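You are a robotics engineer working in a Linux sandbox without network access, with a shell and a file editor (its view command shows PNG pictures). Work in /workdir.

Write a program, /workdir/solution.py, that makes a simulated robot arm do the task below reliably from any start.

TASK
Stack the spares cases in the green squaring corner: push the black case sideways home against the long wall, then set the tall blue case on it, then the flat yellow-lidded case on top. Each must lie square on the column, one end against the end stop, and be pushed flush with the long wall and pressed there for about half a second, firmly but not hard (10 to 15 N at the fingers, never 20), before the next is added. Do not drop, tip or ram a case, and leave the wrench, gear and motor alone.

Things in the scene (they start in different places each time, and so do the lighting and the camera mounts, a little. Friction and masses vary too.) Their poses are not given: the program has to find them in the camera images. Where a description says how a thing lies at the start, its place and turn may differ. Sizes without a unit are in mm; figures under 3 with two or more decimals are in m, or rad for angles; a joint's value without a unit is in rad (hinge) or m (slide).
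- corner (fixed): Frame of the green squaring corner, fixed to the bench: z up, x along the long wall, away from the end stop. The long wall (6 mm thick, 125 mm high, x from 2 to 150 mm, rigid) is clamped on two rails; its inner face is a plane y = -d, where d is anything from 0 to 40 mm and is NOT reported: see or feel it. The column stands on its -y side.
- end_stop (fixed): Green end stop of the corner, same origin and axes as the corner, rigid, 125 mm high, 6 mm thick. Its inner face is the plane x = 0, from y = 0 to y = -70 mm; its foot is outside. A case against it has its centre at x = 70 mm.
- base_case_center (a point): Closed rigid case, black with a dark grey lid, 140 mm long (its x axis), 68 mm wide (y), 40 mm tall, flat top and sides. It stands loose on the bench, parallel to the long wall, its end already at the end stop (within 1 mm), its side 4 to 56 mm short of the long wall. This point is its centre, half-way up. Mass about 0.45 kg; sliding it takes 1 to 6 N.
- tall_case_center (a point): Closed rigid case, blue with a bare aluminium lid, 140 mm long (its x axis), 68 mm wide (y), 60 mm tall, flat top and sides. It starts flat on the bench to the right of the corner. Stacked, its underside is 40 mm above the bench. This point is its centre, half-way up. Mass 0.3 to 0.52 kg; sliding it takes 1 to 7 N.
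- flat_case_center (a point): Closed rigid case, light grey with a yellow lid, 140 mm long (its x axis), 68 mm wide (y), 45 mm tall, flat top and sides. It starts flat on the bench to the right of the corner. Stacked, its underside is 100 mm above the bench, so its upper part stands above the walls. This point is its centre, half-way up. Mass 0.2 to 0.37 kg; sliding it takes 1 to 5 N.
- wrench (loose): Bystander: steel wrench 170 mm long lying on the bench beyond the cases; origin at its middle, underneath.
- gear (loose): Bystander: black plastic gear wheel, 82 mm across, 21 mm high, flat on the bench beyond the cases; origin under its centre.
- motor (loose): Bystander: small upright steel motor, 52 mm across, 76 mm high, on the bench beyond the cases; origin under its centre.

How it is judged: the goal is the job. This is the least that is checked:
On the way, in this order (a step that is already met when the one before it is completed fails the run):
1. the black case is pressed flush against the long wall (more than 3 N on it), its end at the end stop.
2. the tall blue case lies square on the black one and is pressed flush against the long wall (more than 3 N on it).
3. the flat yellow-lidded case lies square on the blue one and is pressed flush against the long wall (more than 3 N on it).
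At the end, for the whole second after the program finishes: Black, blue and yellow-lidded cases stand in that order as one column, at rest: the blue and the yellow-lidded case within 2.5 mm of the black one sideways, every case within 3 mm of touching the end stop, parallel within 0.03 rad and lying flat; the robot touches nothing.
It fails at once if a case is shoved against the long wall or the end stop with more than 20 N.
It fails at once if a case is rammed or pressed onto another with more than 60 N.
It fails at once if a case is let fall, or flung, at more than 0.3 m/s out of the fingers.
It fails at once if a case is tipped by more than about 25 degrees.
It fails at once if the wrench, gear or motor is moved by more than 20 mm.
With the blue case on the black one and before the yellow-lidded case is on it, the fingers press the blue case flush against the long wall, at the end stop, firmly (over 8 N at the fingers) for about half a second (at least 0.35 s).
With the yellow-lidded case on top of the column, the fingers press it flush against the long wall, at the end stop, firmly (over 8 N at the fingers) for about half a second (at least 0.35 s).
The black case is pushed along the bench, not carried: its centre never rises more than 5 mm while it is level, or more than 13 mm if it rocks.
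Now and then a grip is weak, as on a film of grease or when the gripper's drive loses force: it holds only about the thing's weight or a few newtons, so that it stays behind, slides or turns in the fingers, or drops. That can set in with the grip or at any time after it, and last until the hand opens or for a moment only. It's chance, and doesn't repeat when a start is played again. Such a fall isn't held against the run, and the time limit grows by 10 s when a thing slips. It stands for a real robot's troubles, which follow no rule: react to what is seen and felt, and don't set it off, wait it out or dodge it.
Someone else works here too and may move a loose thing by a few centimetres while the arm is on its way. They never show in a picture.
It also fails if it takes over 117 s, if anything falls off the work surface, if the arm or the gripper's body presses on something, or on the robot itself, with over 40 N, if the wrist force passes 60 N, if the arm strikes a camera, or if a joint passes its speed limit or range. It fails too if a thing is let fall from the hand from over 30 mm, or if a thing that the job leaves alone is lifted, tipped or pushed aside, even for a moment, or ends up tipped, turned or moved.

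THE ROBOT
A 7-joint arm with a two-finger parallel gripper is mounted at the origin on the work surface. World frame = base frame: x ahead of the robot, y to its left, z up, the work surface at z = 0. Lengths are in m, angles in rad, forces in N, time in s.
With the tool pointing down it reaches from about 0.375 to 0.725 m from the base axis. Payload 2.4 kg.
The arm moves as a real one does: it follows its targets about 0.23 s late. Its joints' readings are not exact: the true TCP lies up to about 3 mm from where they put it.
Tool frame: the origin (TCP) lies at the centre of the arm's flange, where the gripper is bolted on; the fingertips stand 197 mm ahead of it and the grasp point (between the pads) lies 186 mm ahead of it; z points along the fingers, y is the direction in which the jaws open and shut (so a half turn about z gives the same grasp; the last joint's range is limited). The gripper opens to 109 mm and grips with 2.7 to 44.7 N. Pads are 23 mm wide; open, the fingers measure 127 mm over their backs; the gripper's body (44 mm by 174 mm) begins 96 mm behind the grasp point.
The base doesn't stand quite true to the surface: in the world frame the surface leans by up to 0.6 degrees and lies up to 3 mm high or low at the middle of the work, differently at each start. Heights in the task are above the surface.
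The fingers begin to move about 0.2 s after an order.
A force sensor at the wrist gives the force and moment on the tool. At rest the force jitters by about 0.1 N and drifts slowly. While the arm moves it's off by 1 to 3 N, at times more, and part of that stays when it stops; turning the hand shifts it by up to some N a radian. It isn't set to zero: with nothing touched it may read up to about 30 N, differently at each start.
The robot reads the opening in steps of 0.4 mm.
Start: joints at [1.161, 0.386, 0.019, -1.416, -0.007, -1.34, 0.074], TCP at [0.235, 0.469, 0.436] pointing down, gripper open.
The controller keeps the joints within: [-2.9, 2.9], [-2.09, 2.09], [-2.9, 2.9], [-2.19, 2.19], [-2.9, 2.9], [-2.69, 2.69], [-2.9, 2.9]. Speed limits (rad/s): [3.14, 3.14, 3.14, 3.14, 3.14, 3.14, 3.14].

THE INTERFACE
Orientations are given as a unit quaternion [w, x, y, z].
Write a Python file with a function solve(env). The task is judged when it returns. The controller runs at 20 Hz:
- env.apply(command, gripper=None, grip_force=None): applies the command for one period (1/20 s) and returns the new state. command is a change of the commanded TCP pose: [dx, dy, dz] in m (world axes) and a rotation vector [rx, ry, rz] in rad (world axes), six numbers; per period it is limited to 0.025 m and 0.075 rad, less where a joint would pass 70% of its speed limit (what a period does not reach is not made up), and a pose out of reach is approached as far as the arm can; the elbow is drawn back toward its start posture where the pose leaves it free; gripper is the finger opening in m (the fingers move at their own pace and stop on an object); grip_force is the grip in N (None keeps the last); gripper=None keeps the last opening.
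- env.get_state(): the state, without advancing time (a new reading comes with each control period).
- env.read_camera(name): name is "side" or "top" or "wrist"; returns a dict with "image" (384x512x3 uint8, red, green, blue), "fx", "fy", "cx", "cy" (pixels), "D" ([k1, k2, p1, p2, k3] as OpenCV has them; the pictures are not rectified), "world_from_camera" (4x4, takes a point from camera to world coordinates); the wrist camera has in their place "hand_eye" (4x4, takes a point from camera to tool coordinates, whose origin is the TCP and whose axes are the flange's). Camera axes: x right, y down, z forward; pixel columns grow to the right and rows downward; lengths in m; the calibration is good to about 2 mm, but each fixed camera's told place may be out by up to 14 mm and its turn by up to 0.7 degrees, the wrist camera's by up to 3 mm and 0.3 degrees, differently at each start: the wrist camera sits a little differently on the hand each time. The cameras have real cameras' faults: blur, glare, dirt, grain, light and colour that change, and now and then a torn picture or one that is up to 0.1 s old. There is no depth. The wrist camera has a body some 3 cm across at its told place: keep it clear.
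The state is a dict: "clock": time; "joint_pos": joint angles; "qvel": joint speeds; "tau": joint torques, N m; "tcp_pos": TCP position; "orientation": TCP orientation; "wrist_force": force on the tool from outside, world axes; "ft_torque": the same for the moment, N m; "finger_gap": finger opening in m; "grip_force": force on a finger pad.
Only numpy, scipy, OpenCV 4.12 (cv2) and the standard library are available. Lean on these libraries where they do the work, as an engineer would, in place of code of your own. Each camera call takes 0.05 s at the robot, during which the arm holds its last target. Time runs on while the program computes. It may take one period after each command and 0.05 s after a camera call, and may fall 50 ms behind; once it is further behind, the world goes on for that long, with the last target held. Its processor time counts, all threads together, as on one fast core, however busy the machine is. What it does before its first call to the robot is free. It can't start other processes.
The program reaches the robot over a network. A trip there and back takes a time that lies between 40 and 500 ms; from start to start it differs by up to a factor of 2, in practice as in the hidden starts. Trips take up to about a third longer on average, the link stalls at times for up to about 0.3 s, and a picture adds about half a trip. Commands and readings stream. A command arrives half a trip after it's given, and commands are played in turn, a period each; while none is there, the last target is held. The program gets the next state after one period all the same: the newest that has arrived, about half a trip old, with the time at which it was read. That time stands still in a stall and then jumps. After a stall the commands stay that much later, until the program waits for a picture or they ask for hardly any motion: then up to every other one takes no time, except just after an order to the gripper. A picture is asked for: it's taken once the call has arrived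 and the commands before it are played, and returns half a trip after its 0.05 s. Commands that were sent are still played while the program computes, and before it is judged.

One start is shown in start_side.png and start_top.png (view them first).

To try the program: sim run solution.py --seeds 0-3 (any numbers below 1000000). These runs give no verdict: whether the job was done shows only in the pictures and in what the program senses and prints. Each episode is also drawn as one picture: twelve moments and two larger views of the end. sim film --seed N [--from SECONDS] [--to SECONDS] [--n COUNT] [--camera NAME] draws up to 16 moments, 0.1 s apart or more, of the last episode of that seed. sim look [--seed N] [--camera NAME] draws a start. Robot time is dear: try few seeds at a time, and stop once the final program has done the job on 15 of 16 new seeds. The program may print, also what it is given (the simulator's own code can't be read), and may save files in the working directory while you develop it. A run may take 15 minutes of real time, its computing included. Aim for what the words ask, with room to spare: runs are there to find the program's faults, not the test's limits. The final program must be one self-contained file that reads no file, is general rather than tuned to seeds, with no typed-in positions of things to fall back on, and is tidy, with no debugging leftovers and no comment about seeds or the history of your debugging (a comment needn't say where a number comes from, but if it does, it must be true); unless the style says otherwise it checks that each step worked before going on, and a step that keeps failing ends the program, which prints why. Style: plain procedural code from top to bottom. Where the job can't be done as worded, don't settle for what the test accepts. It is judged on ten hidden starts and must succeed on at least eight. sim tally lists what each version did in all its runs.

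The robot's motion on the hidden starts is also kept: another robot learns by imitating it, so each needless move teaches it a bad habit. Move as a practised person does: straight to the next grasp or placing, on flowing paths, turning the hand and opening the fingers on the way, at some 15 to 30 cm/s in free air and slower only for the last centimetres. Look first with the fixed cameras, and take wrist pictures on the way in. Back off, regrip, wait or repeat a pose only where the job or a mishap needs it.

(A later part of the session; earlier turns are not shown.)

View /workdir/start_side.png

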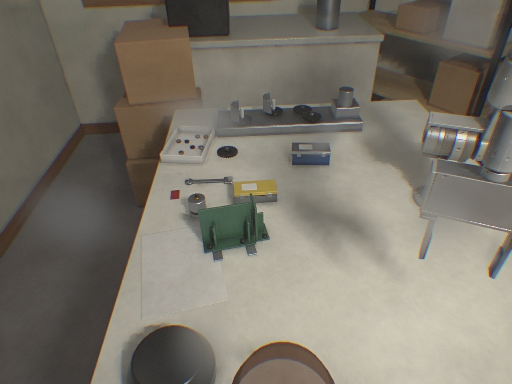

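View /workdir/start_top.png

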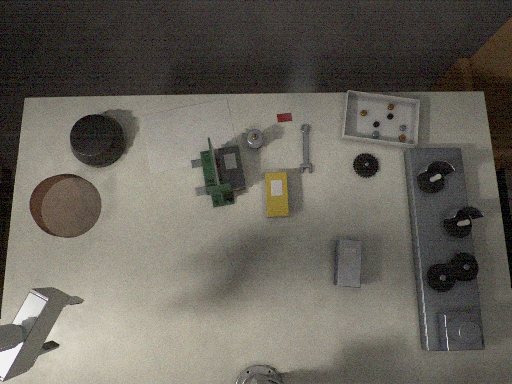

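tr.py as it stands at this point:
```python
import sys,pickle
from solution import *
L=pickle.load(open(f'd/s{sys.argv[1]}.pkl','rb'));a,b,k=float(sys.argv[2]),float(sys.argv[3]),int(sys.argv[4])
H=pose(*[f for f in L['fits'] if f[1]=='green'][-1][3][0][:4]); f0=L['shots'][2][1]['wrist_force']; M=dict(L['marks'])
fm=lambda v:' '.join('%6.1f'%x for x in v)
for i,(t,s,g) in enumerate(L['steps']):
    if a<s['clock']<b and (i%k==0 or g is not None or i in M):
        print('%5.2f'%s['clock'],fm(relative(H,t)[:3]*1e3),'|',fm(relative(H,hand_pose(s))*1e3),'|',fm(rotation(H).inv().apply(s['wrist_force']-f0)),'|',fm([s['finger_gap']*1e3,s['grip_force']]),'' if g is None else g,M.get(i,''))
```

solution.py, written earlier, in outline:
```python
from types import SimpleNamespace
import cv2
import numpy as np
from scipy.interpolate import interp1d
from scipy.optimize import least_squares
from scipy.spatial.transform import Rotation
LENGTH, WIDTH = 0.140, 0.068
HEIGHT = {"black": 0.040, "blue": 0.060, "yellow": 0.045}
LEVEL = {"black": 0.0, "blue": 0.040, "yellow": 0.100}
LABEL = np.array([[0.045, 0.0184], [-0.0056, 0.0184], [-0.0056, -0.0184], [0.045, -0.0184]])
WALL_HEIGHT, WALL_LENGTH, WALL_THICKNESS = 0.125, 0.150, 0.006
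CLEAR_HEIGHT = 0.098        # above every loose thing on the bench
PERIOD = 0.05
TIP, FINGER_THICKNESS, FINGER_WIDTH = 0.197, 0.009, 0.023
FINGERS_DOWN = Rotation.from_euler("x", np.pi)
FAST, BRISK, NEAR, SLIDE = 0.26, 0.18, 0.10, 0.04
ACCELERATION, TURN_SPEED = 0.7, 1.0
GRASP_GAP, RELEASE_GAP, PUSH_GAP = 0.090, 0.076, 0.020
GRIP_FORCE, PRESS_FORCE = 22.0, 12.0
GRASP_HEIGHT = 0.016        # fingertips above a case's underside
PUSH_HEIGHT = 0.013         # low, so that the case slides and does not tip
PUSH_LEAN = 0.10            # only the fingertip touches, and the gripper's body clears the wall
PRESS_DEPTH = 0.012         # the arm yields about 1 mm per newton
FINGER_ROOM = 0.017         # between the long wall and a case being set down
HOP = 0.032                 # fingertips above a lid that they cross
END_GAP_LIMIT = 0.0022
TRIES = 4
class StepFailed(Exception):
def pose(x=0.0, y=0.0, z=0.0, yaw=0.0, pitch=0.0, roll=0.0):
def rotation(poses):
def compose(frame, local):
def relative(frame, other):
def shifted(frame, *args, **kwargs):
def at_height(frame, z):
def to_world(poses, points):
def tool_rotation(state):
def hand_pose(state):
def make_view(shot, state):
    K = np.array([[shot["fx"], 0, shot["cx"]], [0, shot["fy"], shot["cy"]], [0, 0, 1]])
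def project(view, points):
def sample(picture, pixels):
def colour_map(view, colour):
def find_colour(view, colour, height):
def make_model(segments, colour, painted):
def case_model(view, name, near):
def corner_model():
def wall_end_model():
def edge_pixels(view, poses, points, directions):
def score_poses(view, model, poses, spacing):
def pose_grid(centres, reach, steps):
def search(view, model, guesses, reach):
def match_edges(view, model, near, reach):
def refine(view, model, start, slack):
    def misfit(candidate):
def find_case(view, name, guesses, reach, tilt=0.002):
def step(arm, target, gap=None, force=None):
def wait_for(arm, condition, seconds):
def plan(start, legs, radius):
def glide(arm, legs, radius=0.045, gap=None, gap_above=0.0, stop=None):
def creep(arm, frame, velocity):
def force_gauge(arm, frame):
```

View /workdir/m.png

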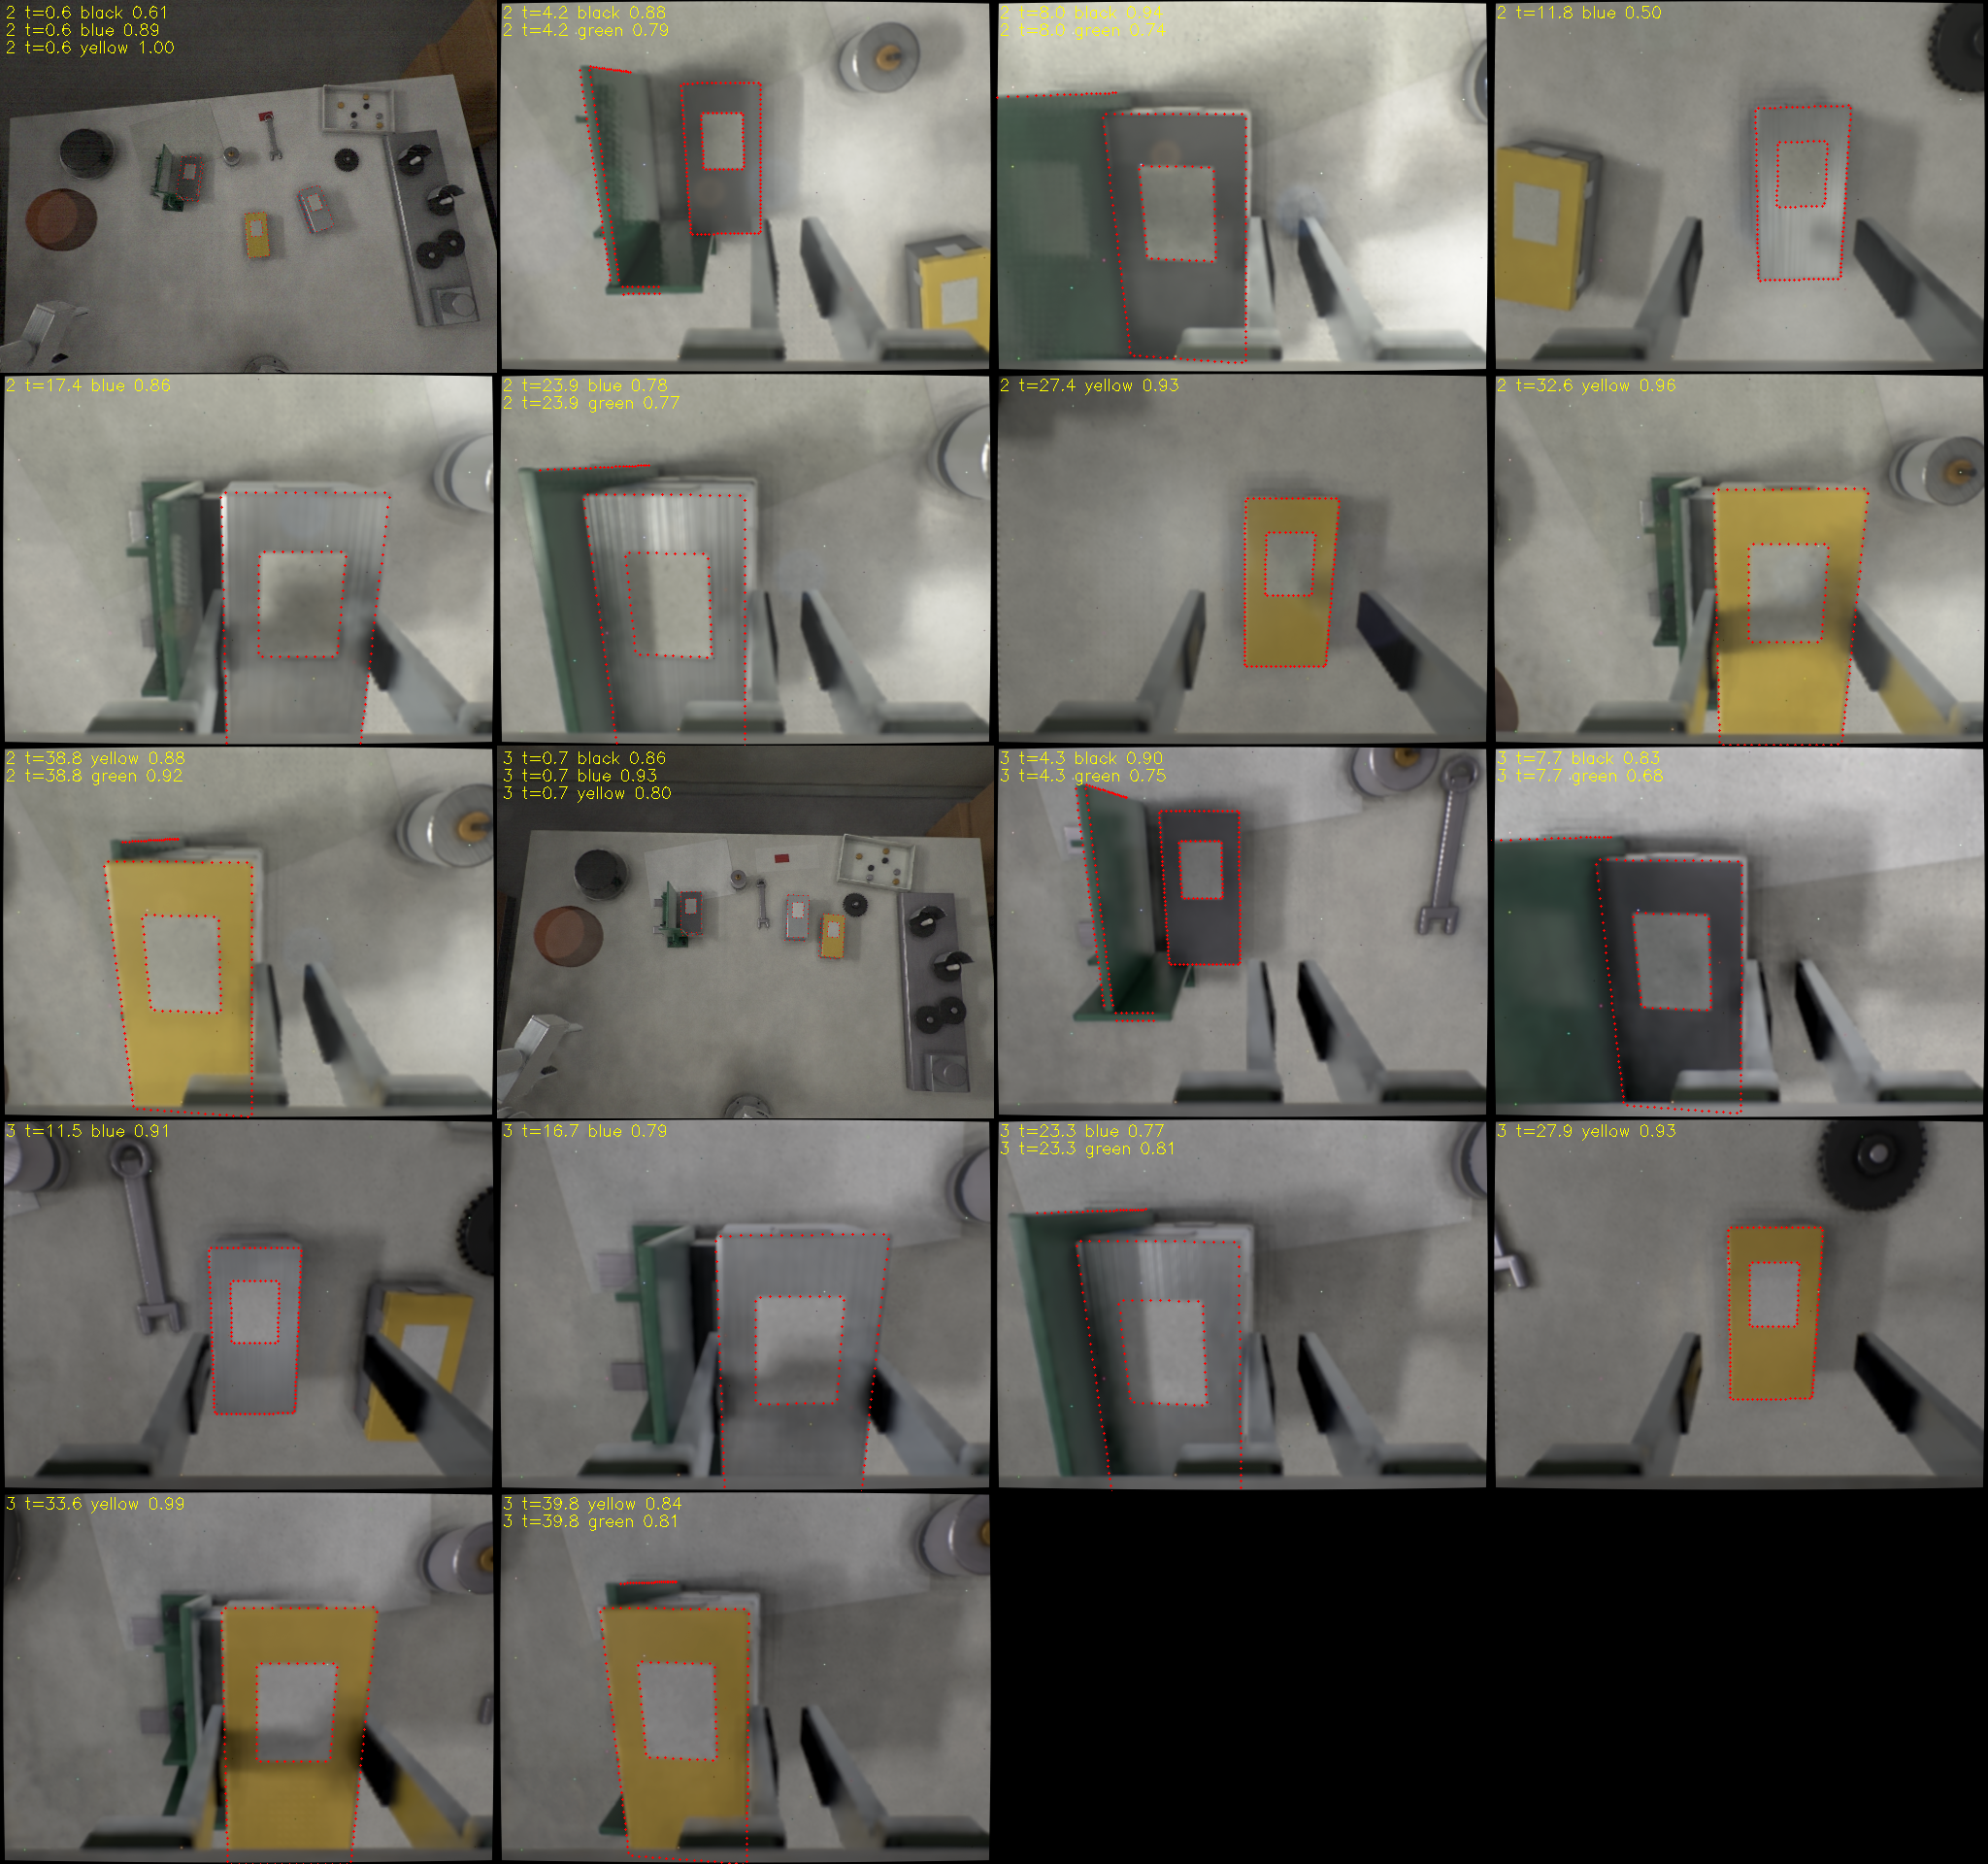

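```bash
cd /workdir; cat > summ.py <<'E'
import sys,pickle
from solution import *
from scipy.ndimage import label
for sd in sys.argv[1:]:
    L=pickle.load(open(f'd/s{sd}.pkl','rb'))
    H=pose(*[f for f in L['fits'] if f[1]=='green'][0][3][0][:4]); f0=L['shots'][2][1]['wrist_force']
    S=[s for _,s,_ in L['steps']];t=np.array([s['clock'] for s in S])
    F=rotation(H).inv().apply(np.array([s['wrist_force'] for s in S])-f0);G=np.array([s['finger_gap'] for s in S]);P=np.array([2*s['grip_force'] for s in S])
    print('seed',sd,'pic dt %.2f'%(L['shots'][1][1]['clock']-L['shots'][0][1]['clock']))
    lab,n=label((np.linalg.norm(F[:,:2],axis=1)>4)|(F[:,2]>4))
    for k in range(1,n+1):
        i=np.where(lab==k)[0]
        if len(i)<3: continue
        j=i[(P[i]>10)&(G[i]<.03)]
        print('   t %.1f-%.1f maxF'%(t[i[0]],t[i[-1]]),F[i][np.abs(F[i]).argmax(0),[0,1,2]].round(1),'|F| %.1f mingap %.0f'%(np.linalg.norm(F[i],axis=1).max(),G[i].min()*1e3),
              ('press %.1f N, >10N for %.2f..%.2f s'%(P[j].max(),t[j[-1]]-t[j[0]],t[min(j[-1]+1,len(t)-1)]-t[j[0]-1])) if len(j) else '')
E
python3 summ.py 1 2 3; python3 tr.py 2 10.5 11.9 3;python3 tr.py 3 22 25 2
```

```text
seed 1 pic dt 0.39
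   t 7.9-9.3 maxF [  2.9 -12.3  -4.1] |F| 13.0 mingap 16 press 11.8 N, >10N for 1.21..1.83 s
   t 13.2-13.7 maxF [-1.1  0.8 10.4] |F| 10.4 mingap 68 
   t 17.2-18.2 maxF [ 6.   0.5 10.9] |F| 11.3 mingap 68 
   t 22.1-24.1 maxF [  2.9 -12.1  -4.8] |F| 12.8 mingap 20 press 11.7 N, >10N for 0.93..1.02 s
   t 29.0-29.5 maxF [-1.   1.9  8.5] |F| 8.8 mingap 68 
   t 34.4-35.3 maxF [ 7.8 -0.6 11.8] |F| 12.2 mingap 68 
   t 38.8-41.1 maxF [  3.  -12.2  -3. ] |F| 12.7 mingap 19 press 11.9 N, >10N for 1.08..1.26 s
seed 2 pic dt 0.33
   t 8.0-9.2 maxF [ -5.7 -13.2  11.1] |F| 17.9 mingap 19 press 12.8 N, >10N for 1.09..1.16 s
   t 14.2-14.4 maxF [0.2 0.9 4.7] |F| 4.7 mingap 68 
   t 19.5-20.1 maxF [ 0.6 -0.5 12.2] |F| 12.2 mingap 68 
   t 24.0-25.2 maxF [ -4.3 -11.8   7.2] |F| 14.4 mingap 20 press 11.5 N, >10N for 1.08..1.74 s
   t 29.6-29.8 maxF [ 1.2 -0.1  5.8] |F| 5.8 mingap 68 
   t 34.6-35.0 maxF [ 0.4 -0.6 11.3] |F| 11.3 mingap 68 
   t 38.8-40.2 maxF [ -4.2 -11.8   7.9] |F| 13.4 mingap 20 press 11.6 N, >10N for 0.87..0.97 s
seed 3 pic dt 0.39
   t 7.7-9.1 maxF [ -2.1 -12.7   8.5] |F| 15.0 mingap 19 press 12.6 N, >10N for 0.85..0.97 s
   t 13.9-14.3 maxF [0.4 0.4 6.4] |F| 6.4 mingap 68 
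   t 18.8-19.6 maxF [ 2.2 -1.  16.3] |F| 16.4 mingap 68 
   t 23.3-25.1 maxF [ -1.3 -11.8   3.7] |F| 11.9 mingap 20 press 11.9 N, >10N for 0.99..1.10 s
   t 30.2-30.4 maxF [0.8 0.5 6.5] |F| 6.5 mingap 68 
   t 35.3-36.1 maxF [ 1.9  0.7 13.8] |F| 13.8 mingap 68 
   t 39.9-41.5 maxF [ -2.2 -12.1   3.1] |F| 12.4 mingap 20 press 12.0 N, >10N for 0.93..1.05 s
10.61  -47.8 -381.2  116.2 |  -25.4 -254.1  109.6  188.1   -3.9    1.7 |    0.9   -0.3   -0.9 |   90.0    0.0  
10.75  -53.2 -416.2  118.3 |  -30.9 -291.0  111.9  228.1   -4.0    0.7 |    0.8    1.0   -0.3 |   90.0    0.0  
10.90  -56.6 -438.0  119.6 |  -36.8 -329.8  114.2  268.2   -4.0    0.0 |    0.1   -0.2    1.5 |   90.0    0.0  
11.05  -57.7 -445.5  120.0 |  -42.7 -368.1  116.5  309.2   -4.1   -0.1 |   -0.0    0.6    1.4 |   90.0    0.0  
11.21  -57.8 -445.7  120.1 |  -48.4 -406.1  118.7  344.1   -4.7   -0.5 |    0.9   -0.3    0.8 |   90.0    0.0  
11.36  -57.8 -445.7  120.1 |  -53.9 -431.5  120.1  365.1   -1.4    0.3 |    0.0   -0.4   -0.9 |   90.0    0.0  
22.11   -0.1  -56.2   54.3 |    1.4  -81.0   60.5   -6.8    0.2   99.8 |    1.0   -0.6   -0.3 |   20.2    0.0  
22.21   -0.2  -53.1   54.3 |    1.0  -75.6   57.3   -4.7   -0.0  100.2 |    0.6    0.0   -0.1 |   20.2    0.0  
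22.31   -0.2  -50.3   54.3 |    0.8  -71.1   55.9   -4.2   -0.3   98.5 |   -0.1   -0.4    1.3 |   20.2    0.5  
22.38   -0.2  -47.8   54.3 |    0.6  -68.6   55.2   -3.5   -0.6   96.7 |    0.2   -0.3    0.6 |   20.2    0.4  
22.51   -0.2  -45.3   54.3 |    0.2  -63.1   54.2   -2.2   -0.9   97.8 |    0.3   -0.5    1.1 |   20.2    0.3  
22.61   -0.2  -42.8   54.3 |    0.1  -59.0   54.0   -1.9   -1.2   99.0 |    1.1   -1.0    0.7 |   20.2    0.3  
22.66   -0.2  -41.3   54.3 |    0.2  -57.1   54.0   -2.0   -1.3   99.9 |    1.0   -0.5    0.6 |   20.2    0.3  
22.75   -0.2  -41.0   54.3 |   -0.0  -53.6   54.1   -2.6   -0.7  101.7 |    1.6   -0.2   -0.1 |   20.2    0.4  
23.32   -0.2  -40.8   54.3 |    0.0  -52.9   54.4   -4.7    1.9   86.2 |    0.8   -9.0    0.7 |   19.8    4.6  pic
23.37   -0.2  -40.6   54.3 |    0.0  -52.9   54.4   -4.4    1.9   86.1 |    0.6   -9.1    0.7 |   19.8    4.6  
23.52   -0.2  -40.2   54.3 |    0.0  -52.9   54.4   -4.1    1.9   85.9 |    0.6   -9.0    0.4 |   19.8    4.6  
23.63   -0.2  -39.8   54.3 |    0.1  -52.9   54.4   -4.1    1.9   85.8 |    0.5   -9.2    0.6 |   19.8    4.6  
23.73   -0.2  -39.4   54.3 |    0.1  -52.9   54.4   -4.0    1.9   85.7 |    0.4   -9.2    0.6 |   19.8    4.7  
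23.81   -0.2  -39.0   54.3 |    0.1  -52.9   54.4   -3.8    2.0   85.5 |    0.3   -9.3    0.8 |   19.8    4.8  
23.93   -0.2  -38.6   54.3 |    0.1  -52.9   54.4   -3.7    2.0   85.0 |    0.2   -9.4    0.9 |   19.8    4.9  
24.00   -0.2  -38.2   54.3 |    0.1  -52.9   54.4   -3.8    2.1   84.7 |    0.3   -9.9    0.9 |   19.8    5.0  
24.12   -0.2  -37.8   54.3 |    0.1  -52.9   54.4   -3.9    2.1   84.1 |    0.1  -10.2    0.9 |   19.8    5.2  
24.23   -0.2  -37.4   54.3 |    0.1  -52.9   54.4   -4.1    2.2   83.6 |   -0.3  -10.5    0.9 |   19.8    5.3  
24.28   -0.2  -37.4   54.3 |    0.1  -52.9   54.4   -4.2    2.3   83.4 |    0.1  -10.7    1.2 |   19.8    5.4  
24.38   -0.2  -37.4   54.3 |    0.0  -52.9   54.4   -4.3    2.4   82.9 |   -0.2  -10.7    1.3 |   19.8    5.5  
24.52   -0.2  -38.1   54.3 |    0.0  -52.9   54.4   -4.6    2.5   82.2 |   -0.2  -11.3    1.6 |   19.8    5.7  
24.60   -0.2  -42.7   54.3 |    0.0  -52.9   54.5   -4.7    2.6   81.8 |   -0.3  -11.5    1.6 |   19.8    5.8  
24.73   -0.2  -51.6   54.4 |    0.0  -52.9   54.5   -4.9    2.7   81.4 |   -0.7  -11.6    1.5 |   19.8    5.9  
24.81   -0.2  -62.0   56.2 |    0.0  -52.9   54.5   -4.9    2.7   81.4 |   -0.6  -11.7    1.6 |   19.8    5.9  
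24.90   -0.2  -71.5   65.9 |    0.0  -52.9   54.5   -5.0    2.7   81.3 |   -0.5  -11.6    1.7 |   19.8    5.9  
24.99   -0.3  -76.5   84.6 |    0.0  -52.9   54.5   -3.9    2.6   81.4 |   -0.6  -11.3    1.4 |   19.8    5.9
```

```bash
cd /workdir; python3 tr.py 2 6.9 9.6 2; echo; python3 tr.py 2 23 25.5 3; echo; python3 tr.py 2 18.2 20.4 2; echo; python3 tr.py 1 12.4 13.9 2
```

```text
 6.97   -0.8  -51.0   13.0 |    0.5  -71.0   13.5   -4.0   -0.9   99.6 |   -0.1   -1.7    0.7 |   20.2    0.5  
 7.08   -0.8  -48.4   13.0 |    0.3  -67.0   13.5   -3.3   -0.8   99.9 |    0.3   -1.1    0.4 |   20.2    0.5  
 7.17   -0.8  -45.8   13.0 |    0.1  -63.3   13.5   -2.8   -0.6  100.0 |    0.4   -1.0    0.8 |   20.2    0.5  
 7.23   -0.8  -43.3   13.0 |    0.1  -61.3   13.5   -2.6   -0.6  100.0 |   -0.0   -1.5    1.1 |   20.2    0.5  
 7.35   -0.8  -41.2   13.0 |   -0.0  -57.4   13.4   -2.4   -0.6  100.1 |   -0.4   -1.0    0.5 |   20.2    0.5  
 7.47   -0.8  -40.5   13.0 |   -0.1  -53.9   13.5   -2.2   -0.5  100.2 |    0.2   -1.3    0.8 |   20.2    0.5  
 8.03   -0.8  -40.3   13.0 |    0.7  -52.7   13.6   -4.0    1.5   85.6 |   -3.9  -10.2    6.5 |   19.8    5.0  pic
 8.11   -0.8  -39.9   13.0 |    0.7  -52.7   13.6   -4.1    1.6   85.1 |   -3.9  -10.4    6.5 |   19.8    5.1  
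 8.26   -0.8  -39.5   13.0 |    0.7  -52.6   13.7   -4.2    1.6   84.7 |   -4.0  -10.6    6.4 |   19.8    5.2  
 8.34   -0.8  -39.1   13.0 |    0.7  -52.6   13.7   -4.2    1.6   84.6 |   -4.2  -10.7    6.5 |   19.8    5.2  
 8.41   -0.8  -38.7   13.0 |    0.7  -52.6   13.7   -4.1    1.6   84.3 |   -3.9  -10.9    6.8 |   19.8    5.3  
 8.56   -0.8  -38.7   13.0 |    0.7  -52.6   13.7   -3.6    1.4   83.0 |   -3.9  -11.8    7.0 |   19.8    5.7  
 8.66   -0.8  -38.8   13.0 |    0.7  -52.6   13.7   -3.3    1.3   81.9 |   -3.9  -12.4    7.3 |   19.8    6.0  
 8.76   -0.8  -41.0   13.0 |    0.7  -52.6   13.7   -3.3    1.3   81.2 |   -4.2  -12.8    7.6 |   19.8    6.2  
 8.80   -0.8  -48.1   13.0 |    0.7  -52.6   13.7   -3.3    1.4   80.9 |   -4.3  -13.0    7.9 |   19.8    6.3  
 8.93   -0.8  -58.0   13.5 |    0.7  -52.4   13.7   -3.3    1.6   80.8 |   -4.3  -12.9    9.1 |   19.4    6.3  
 9.05   -0.8  -68.3   18.6 |    0.7  -52.3   13.7   -3.0    2.0   81.0 |   -5.1  -13.2   10.8 |   19.4    6.4  
 9.15   -0.8  -75.7   33.3 |    1.3  -52.6   13.5   -3.8    1.7   83.3 |   -4.0  -11.4    9.0 |   19.8    5.4  
 9.24   -0.9  -78.8   53.9 |    2.1  -52.8   12.5   -3.3   -1.1   89.6 |   -1.2   -5.4    4.4 |   19.8    2.7  
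 9.32   -1.5  -83.3   74.7 |    2.1  -52.9   12.2   -6.2   -2.7   97.5 |    1.4   -2.2    0.6 |   19.8    1.1  
 9.41   -2.3  -88.4   83.6 |   -1.3  -54.3   13.5   -2.5    3.3  103.1 |    0.1    1.3   -0.4 |   20.2    0.0 0.09 
 9.46   -3.5  -95.8   90.8 |   -3.1  -57.3   16.6    4.4    5.7   99.2 |    0.6    0.6   -0.6 |   20.2    0.0  
 9.54   -6.5 -115.1   98.9 |   -3.8  -63.9   25.4    6.0    5.4   87.2 |    1.0   -0.2   -1.8 |   20.2    0.0  

23.04   -0.5  -48.4   53.6 |    0.3  -70.6   54.0   -3.6    0.8   96.2 |   -1.1   -1.7    0.5 |   20.2    0.6  
23.21   -0.5  -44.7   53.6 |    0.6  -63.3   54.0   -4.9   -0.0   99.7 |    0.2   -1.1    0.5 |   20.2    0.5  
23.30   -0.5  -41.5   53.6 |    1.0  -60.7   54.1   -2.8   -1.4   98.1 |   -0.2   -1.2    0.5 |   20.2    0.5  
23.48   -0.5  -40.9   53.6 |    0.8  -54.4   54.1   -5.2   -1.3   98.7 |    0.2   -0.9    0.7 |   20.2    0.5  
23.98   -0.5  -40.7   53.6 |    1.1  -53.0   54.3   -5.0    1.4   85.9 |   -4.0  -10.4    6.3 |   19.8    5.0  pic
24.07   -0.5  -40.3   53.6 |    1.2  -53.0   54.3   -5.4    1.5   85.5 |   -4.0  -10.5    6.2 |   19.8    5.1  
24.22   -0.5  -39.7   53.6 |    1.3  -53.0   54.3   -5.8    1.5   85.3 |   -3.9  -10.3    6.4 |   19.8    5.1  
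24.38   -0.5  -39.1   53.6 |    1.3  -53.0   54.3   -5.9    1.6   84.8 |   -3.8  -10.8    6.5 |   19.8    5.3  
24.52   -0.5  -39.1   53.6 |    1.4  -53.0   54.3   -6.1    1.6   84.1 |   -4.1  -11.3    6.7 |   19.8    5.5  
24.68   -0.5  -39.8   53.6 |    1.5  -53.0   54.3   -6.3    1.7   83.4 |   -4.1  -11.8    7.1 |   19.8    5.7  
24.82   -0.5  -48.5   53.6 |    1.6  -53.0   54.3   -6.6    1.6   83.0 |   -4.3  -11.8    7.1 |   19.8    5.8  
24.96   -0.5  -63.7   55.5 |    1.6  -53.0   54.3   -6.7    1.6   82.9 |   -4.1  -11.8    6.9 |   19.8    5.7  
25.06   -0.5  -76.4   73.8 |    1.6  -53.0   54.3   -6.7    1.6   82.9 |   -4.2  -11.8    7.0 |   19.8    5.7  
25.27   -2.4  -81.4  104.7 |    2.7  -53.2   53.0   -4.4   -2.4   93.8 |    0.3   -2.5    1.8 |   19.8    1.2  
25.38  -10.0  -90.4  120.7 |    1.0  -53.3   53.0   -3.3   -1.2  103.7 |    0.4   -0.8   -0.6 |   20.2    0.1 0.09 
25.42  -16.0  -97.5  124.9 |   -1.2  -54.8   53.8   -1.0    3.1  103.2 |    0.8   -0.4   -0.9 |   20.2    0.0  

18.29   -0.3  -16.9   61.1 |    6.2  -18.2   70.4   -0.9   -0.1    0.5 |   -0.0    0.6   -4.3 |   67.9   22.0  
18.39   -0.4  -16.9   60.3 |    3.6  -17.8   65.9   -0.5    1.1   -0.2 |    0.2   -0.5   -4.9 |   67.9   22.0  
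18.51   -0.6  -16.9   59.5 |    1.6  -17.8   62.3   -0.9    2.3   -0.7 |    0.3    0.6   -5.1 |   67.9   22.0  
18.59   -0.7  -16.9   58.7 |    0.7  -18.0   60.9   -1.5    2.7   -0.9 |   -0.1    0.1   -4.9 |   67.9   22.0  
18.69   -0.9  -16.9   57.9 |    0.5  -18.2   60.6   -2.3    1.7   -0.4 |    0.2   -0.1   -4.2 |   67.9   22.0  
18.80   -1.1  -16.9   57.1 |    0.5  -18.6   60.5   -2.6    0.2   -0.9 |    0.3   -0.0   -4.3 |   67.9   22.0  
18.90   -1.2  -16.9   56.3 |    0.2  -18.2   60.1   -2.1   -0.2   -0.4 |    0.1    0.2   -4.5 |   67.9   22.0  
18.97   -1.4  -16.9   55.5 |    0.1  -17.9   59.7   -1.0   -0.6   -0.2 |    0.4    0.4   -4.5 |   67.9   22.0  
18.97   -1.5  -16.9   54.7 |    0.1  -17.9   59.7   -1.0   -0.6   -0.2 |    0.4    0.4   -4.5 |   67.9   22.0  
19.20   -1.7  -16.9   53.9 |    0.1  -17.8   58.4   -2.3   -1.7    0.5 |    1.0   -0.0   -3.3 |   67.9   22.0  
19.29   -1.8  -16.9   53.1 |    0.0  -17.9   58.3   -3.7   -1.4    1.4 |    0.7    0.2   -1.0 |   67.9   22.0  
19.38   -1.9  -16.9   52.3 |    0.1  -17.9   58.2   -3.1   -2.1    1.4 |    0.9    0.1    0.5 |   67.9   22.0  
19.48   -2.1  -16.9   51.5 |    0.2  -17.9   58.0   -2.9   -2.7    1.6 |    0.6    0.1    2.6 |   67.9   22.0  
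19.60   -2.4  -16.9   57.0 |    0.2  -17.9   58.0   -2.9   -3.3    1.6 |    0.4   -0.0    6.9 |   67.9   22.0  
19.69   -3.0  -16.9   57.0 |    0.2  -17.9   58.0   -2.9   -3.7    1.7 |    0.2   -0.2    8.3 |   67.9   22.0  
19.81   -3.3  -16.9   57.0 |    0.2  -17.9   57.9   -2.9   -4.2    1.8 |    0.0   -0.0   10.3 |   67.9   22.0 0.076 
19.90   -3.3  -16.9   57.0 |    0.2  -17.9   57.9   -3.0   -4.7    2.0 |   -0.4   -0.4   12.2 |   67.9   22.0  
20.01   -3.3  -16.9   57.0 |    0.2  -17.9   58.0   -3.0   -5.0    2.2 |    0.4   -0.2    6.0 |   67.9   22.0  
20.10   -3.3  -16.9   57.0 |    0.2  -17.9   58.0   -3.1   -5.1    3.0 |    0.9    0.3    3.1 |   67.9   22.0  
20.18   -3.3  -16.9   57.0 |   -0.0  -18.1   58.0   -4.0   -4.9    2.9 |    1.7    0.9    2.7 |   67.9   22.0  
20.31   -3.3  -16.9   57.0 |   -0.4  -18.4   57.9   -3.2   -4.4    2.2 |    2.9    1.5    1.5 |   68.3    0.4  
20.38   -3.3  -16.9   57.0 |   -4.1  -20.4   56.8   -2.6    5.2   -3.9 |   -0.7   -0.6   -1.0 |   73.7    0.0  

12.41  -97.0 -148.9   15.5 |  -96.9 -149.4   47.7 -484.4   -0.0   -0.1 |   -0.8    0.3    0.9 |   90.0    0.0 0.0 
12.49  -97.0 -148.9   15.5 |  -96.9 -149.3   39.3 -483.7   -0.0   -0.1 |   -1.0    0.6    0.7 |   90.0    0.0  
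12.60  -97.0 -148.9   15.5 |  -96.9 -149.1   29.3 -483.6    0.2   -0.2 |   -0.4    0.9    0.3 |   90.0    0.0  
12.69  -97.0 -148.9   15.5 |  -97.0 -149.1   22.9 -483.6    0.5   -0.3 |   -0.8    0.7    0.4 |   90.0    0.0  
12.78  -97.0 -148.9   15.5 |  -97.0 -149.2   19.4 -483.7    0.3   -0.3 |   -0.7    0.4    0.2 |   90.0    0.0  
12.87  -97.0 -148.9   15.5 |  -97.0 -149.3   17.5 -483.8   -0.1   -0.2 |   -0.2    0.4   -0.2 |   90.0    0.0  
12.94  -97.0 -148.9   15.5 |  -96.9 -149.3   16.7 -483.9   -0.3   -0.2 |   -0.1    0.5    0.1 |   84.2    0.0  
13.07  -97.0 -148.9   15.5 |  -96.0 -149.2   16.1 -480.9   -2.6    0.3 |   -0.3   -0.7    1.7 |   67.9   22.1  
13.18  -97.0 -148.9   16.3 |  -96.0 -148.9   16.1 -482.9   -2.2    0.6 |   -0.6    0.6    2.8 |   67.9   22.0  
13.25  -97.0 -148.9   21.5 |  -96.0 -148.9   16.0 -482.9   -1.9    0.6 |   -0.7    0.7    4.5 |   67.9   22.0  
13.35  -97.0 -148.9   33.3 |  -96.0 -148.9   16.0 -482.9   -1.7    0.2 |   -0.7    0.7    6.9 |   67.9   22.0  
13.50  -97.0 -148.9   50.0 |  -96.0 -148.9   16.0 -482.9   -1.2   -0.1 |   -1.1    0.7    9.4 |   67.9   22.0  
13.60  -96.9 -148.8   68.0 |  -96.1 -148.9   16.0 -483.0   -0.9   -0.3 |   -1.0    0.7   10.4 |   67.9   22.0  
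13.69  -94.7 -147.7   86.3 |  -96.0 -148.9   16.1 -482.9   -1.0   -0.2 |   -0.8    0.4    1.8 |   67.9   22.0  
13.78  -86.2 -143.4  103.3 |  -98.8 -148.1   17.5 -484.3    6.8   -1.4 |   -0.6    0.2   -5.1 |   67.9   22.0  
13.88  -70.3 -135.4  113.4 | -102.0 -147.7   25.1 -484.3   13.9   -3.7 |   -0.9    0.2   -5.4 |   67.9   22.0
```

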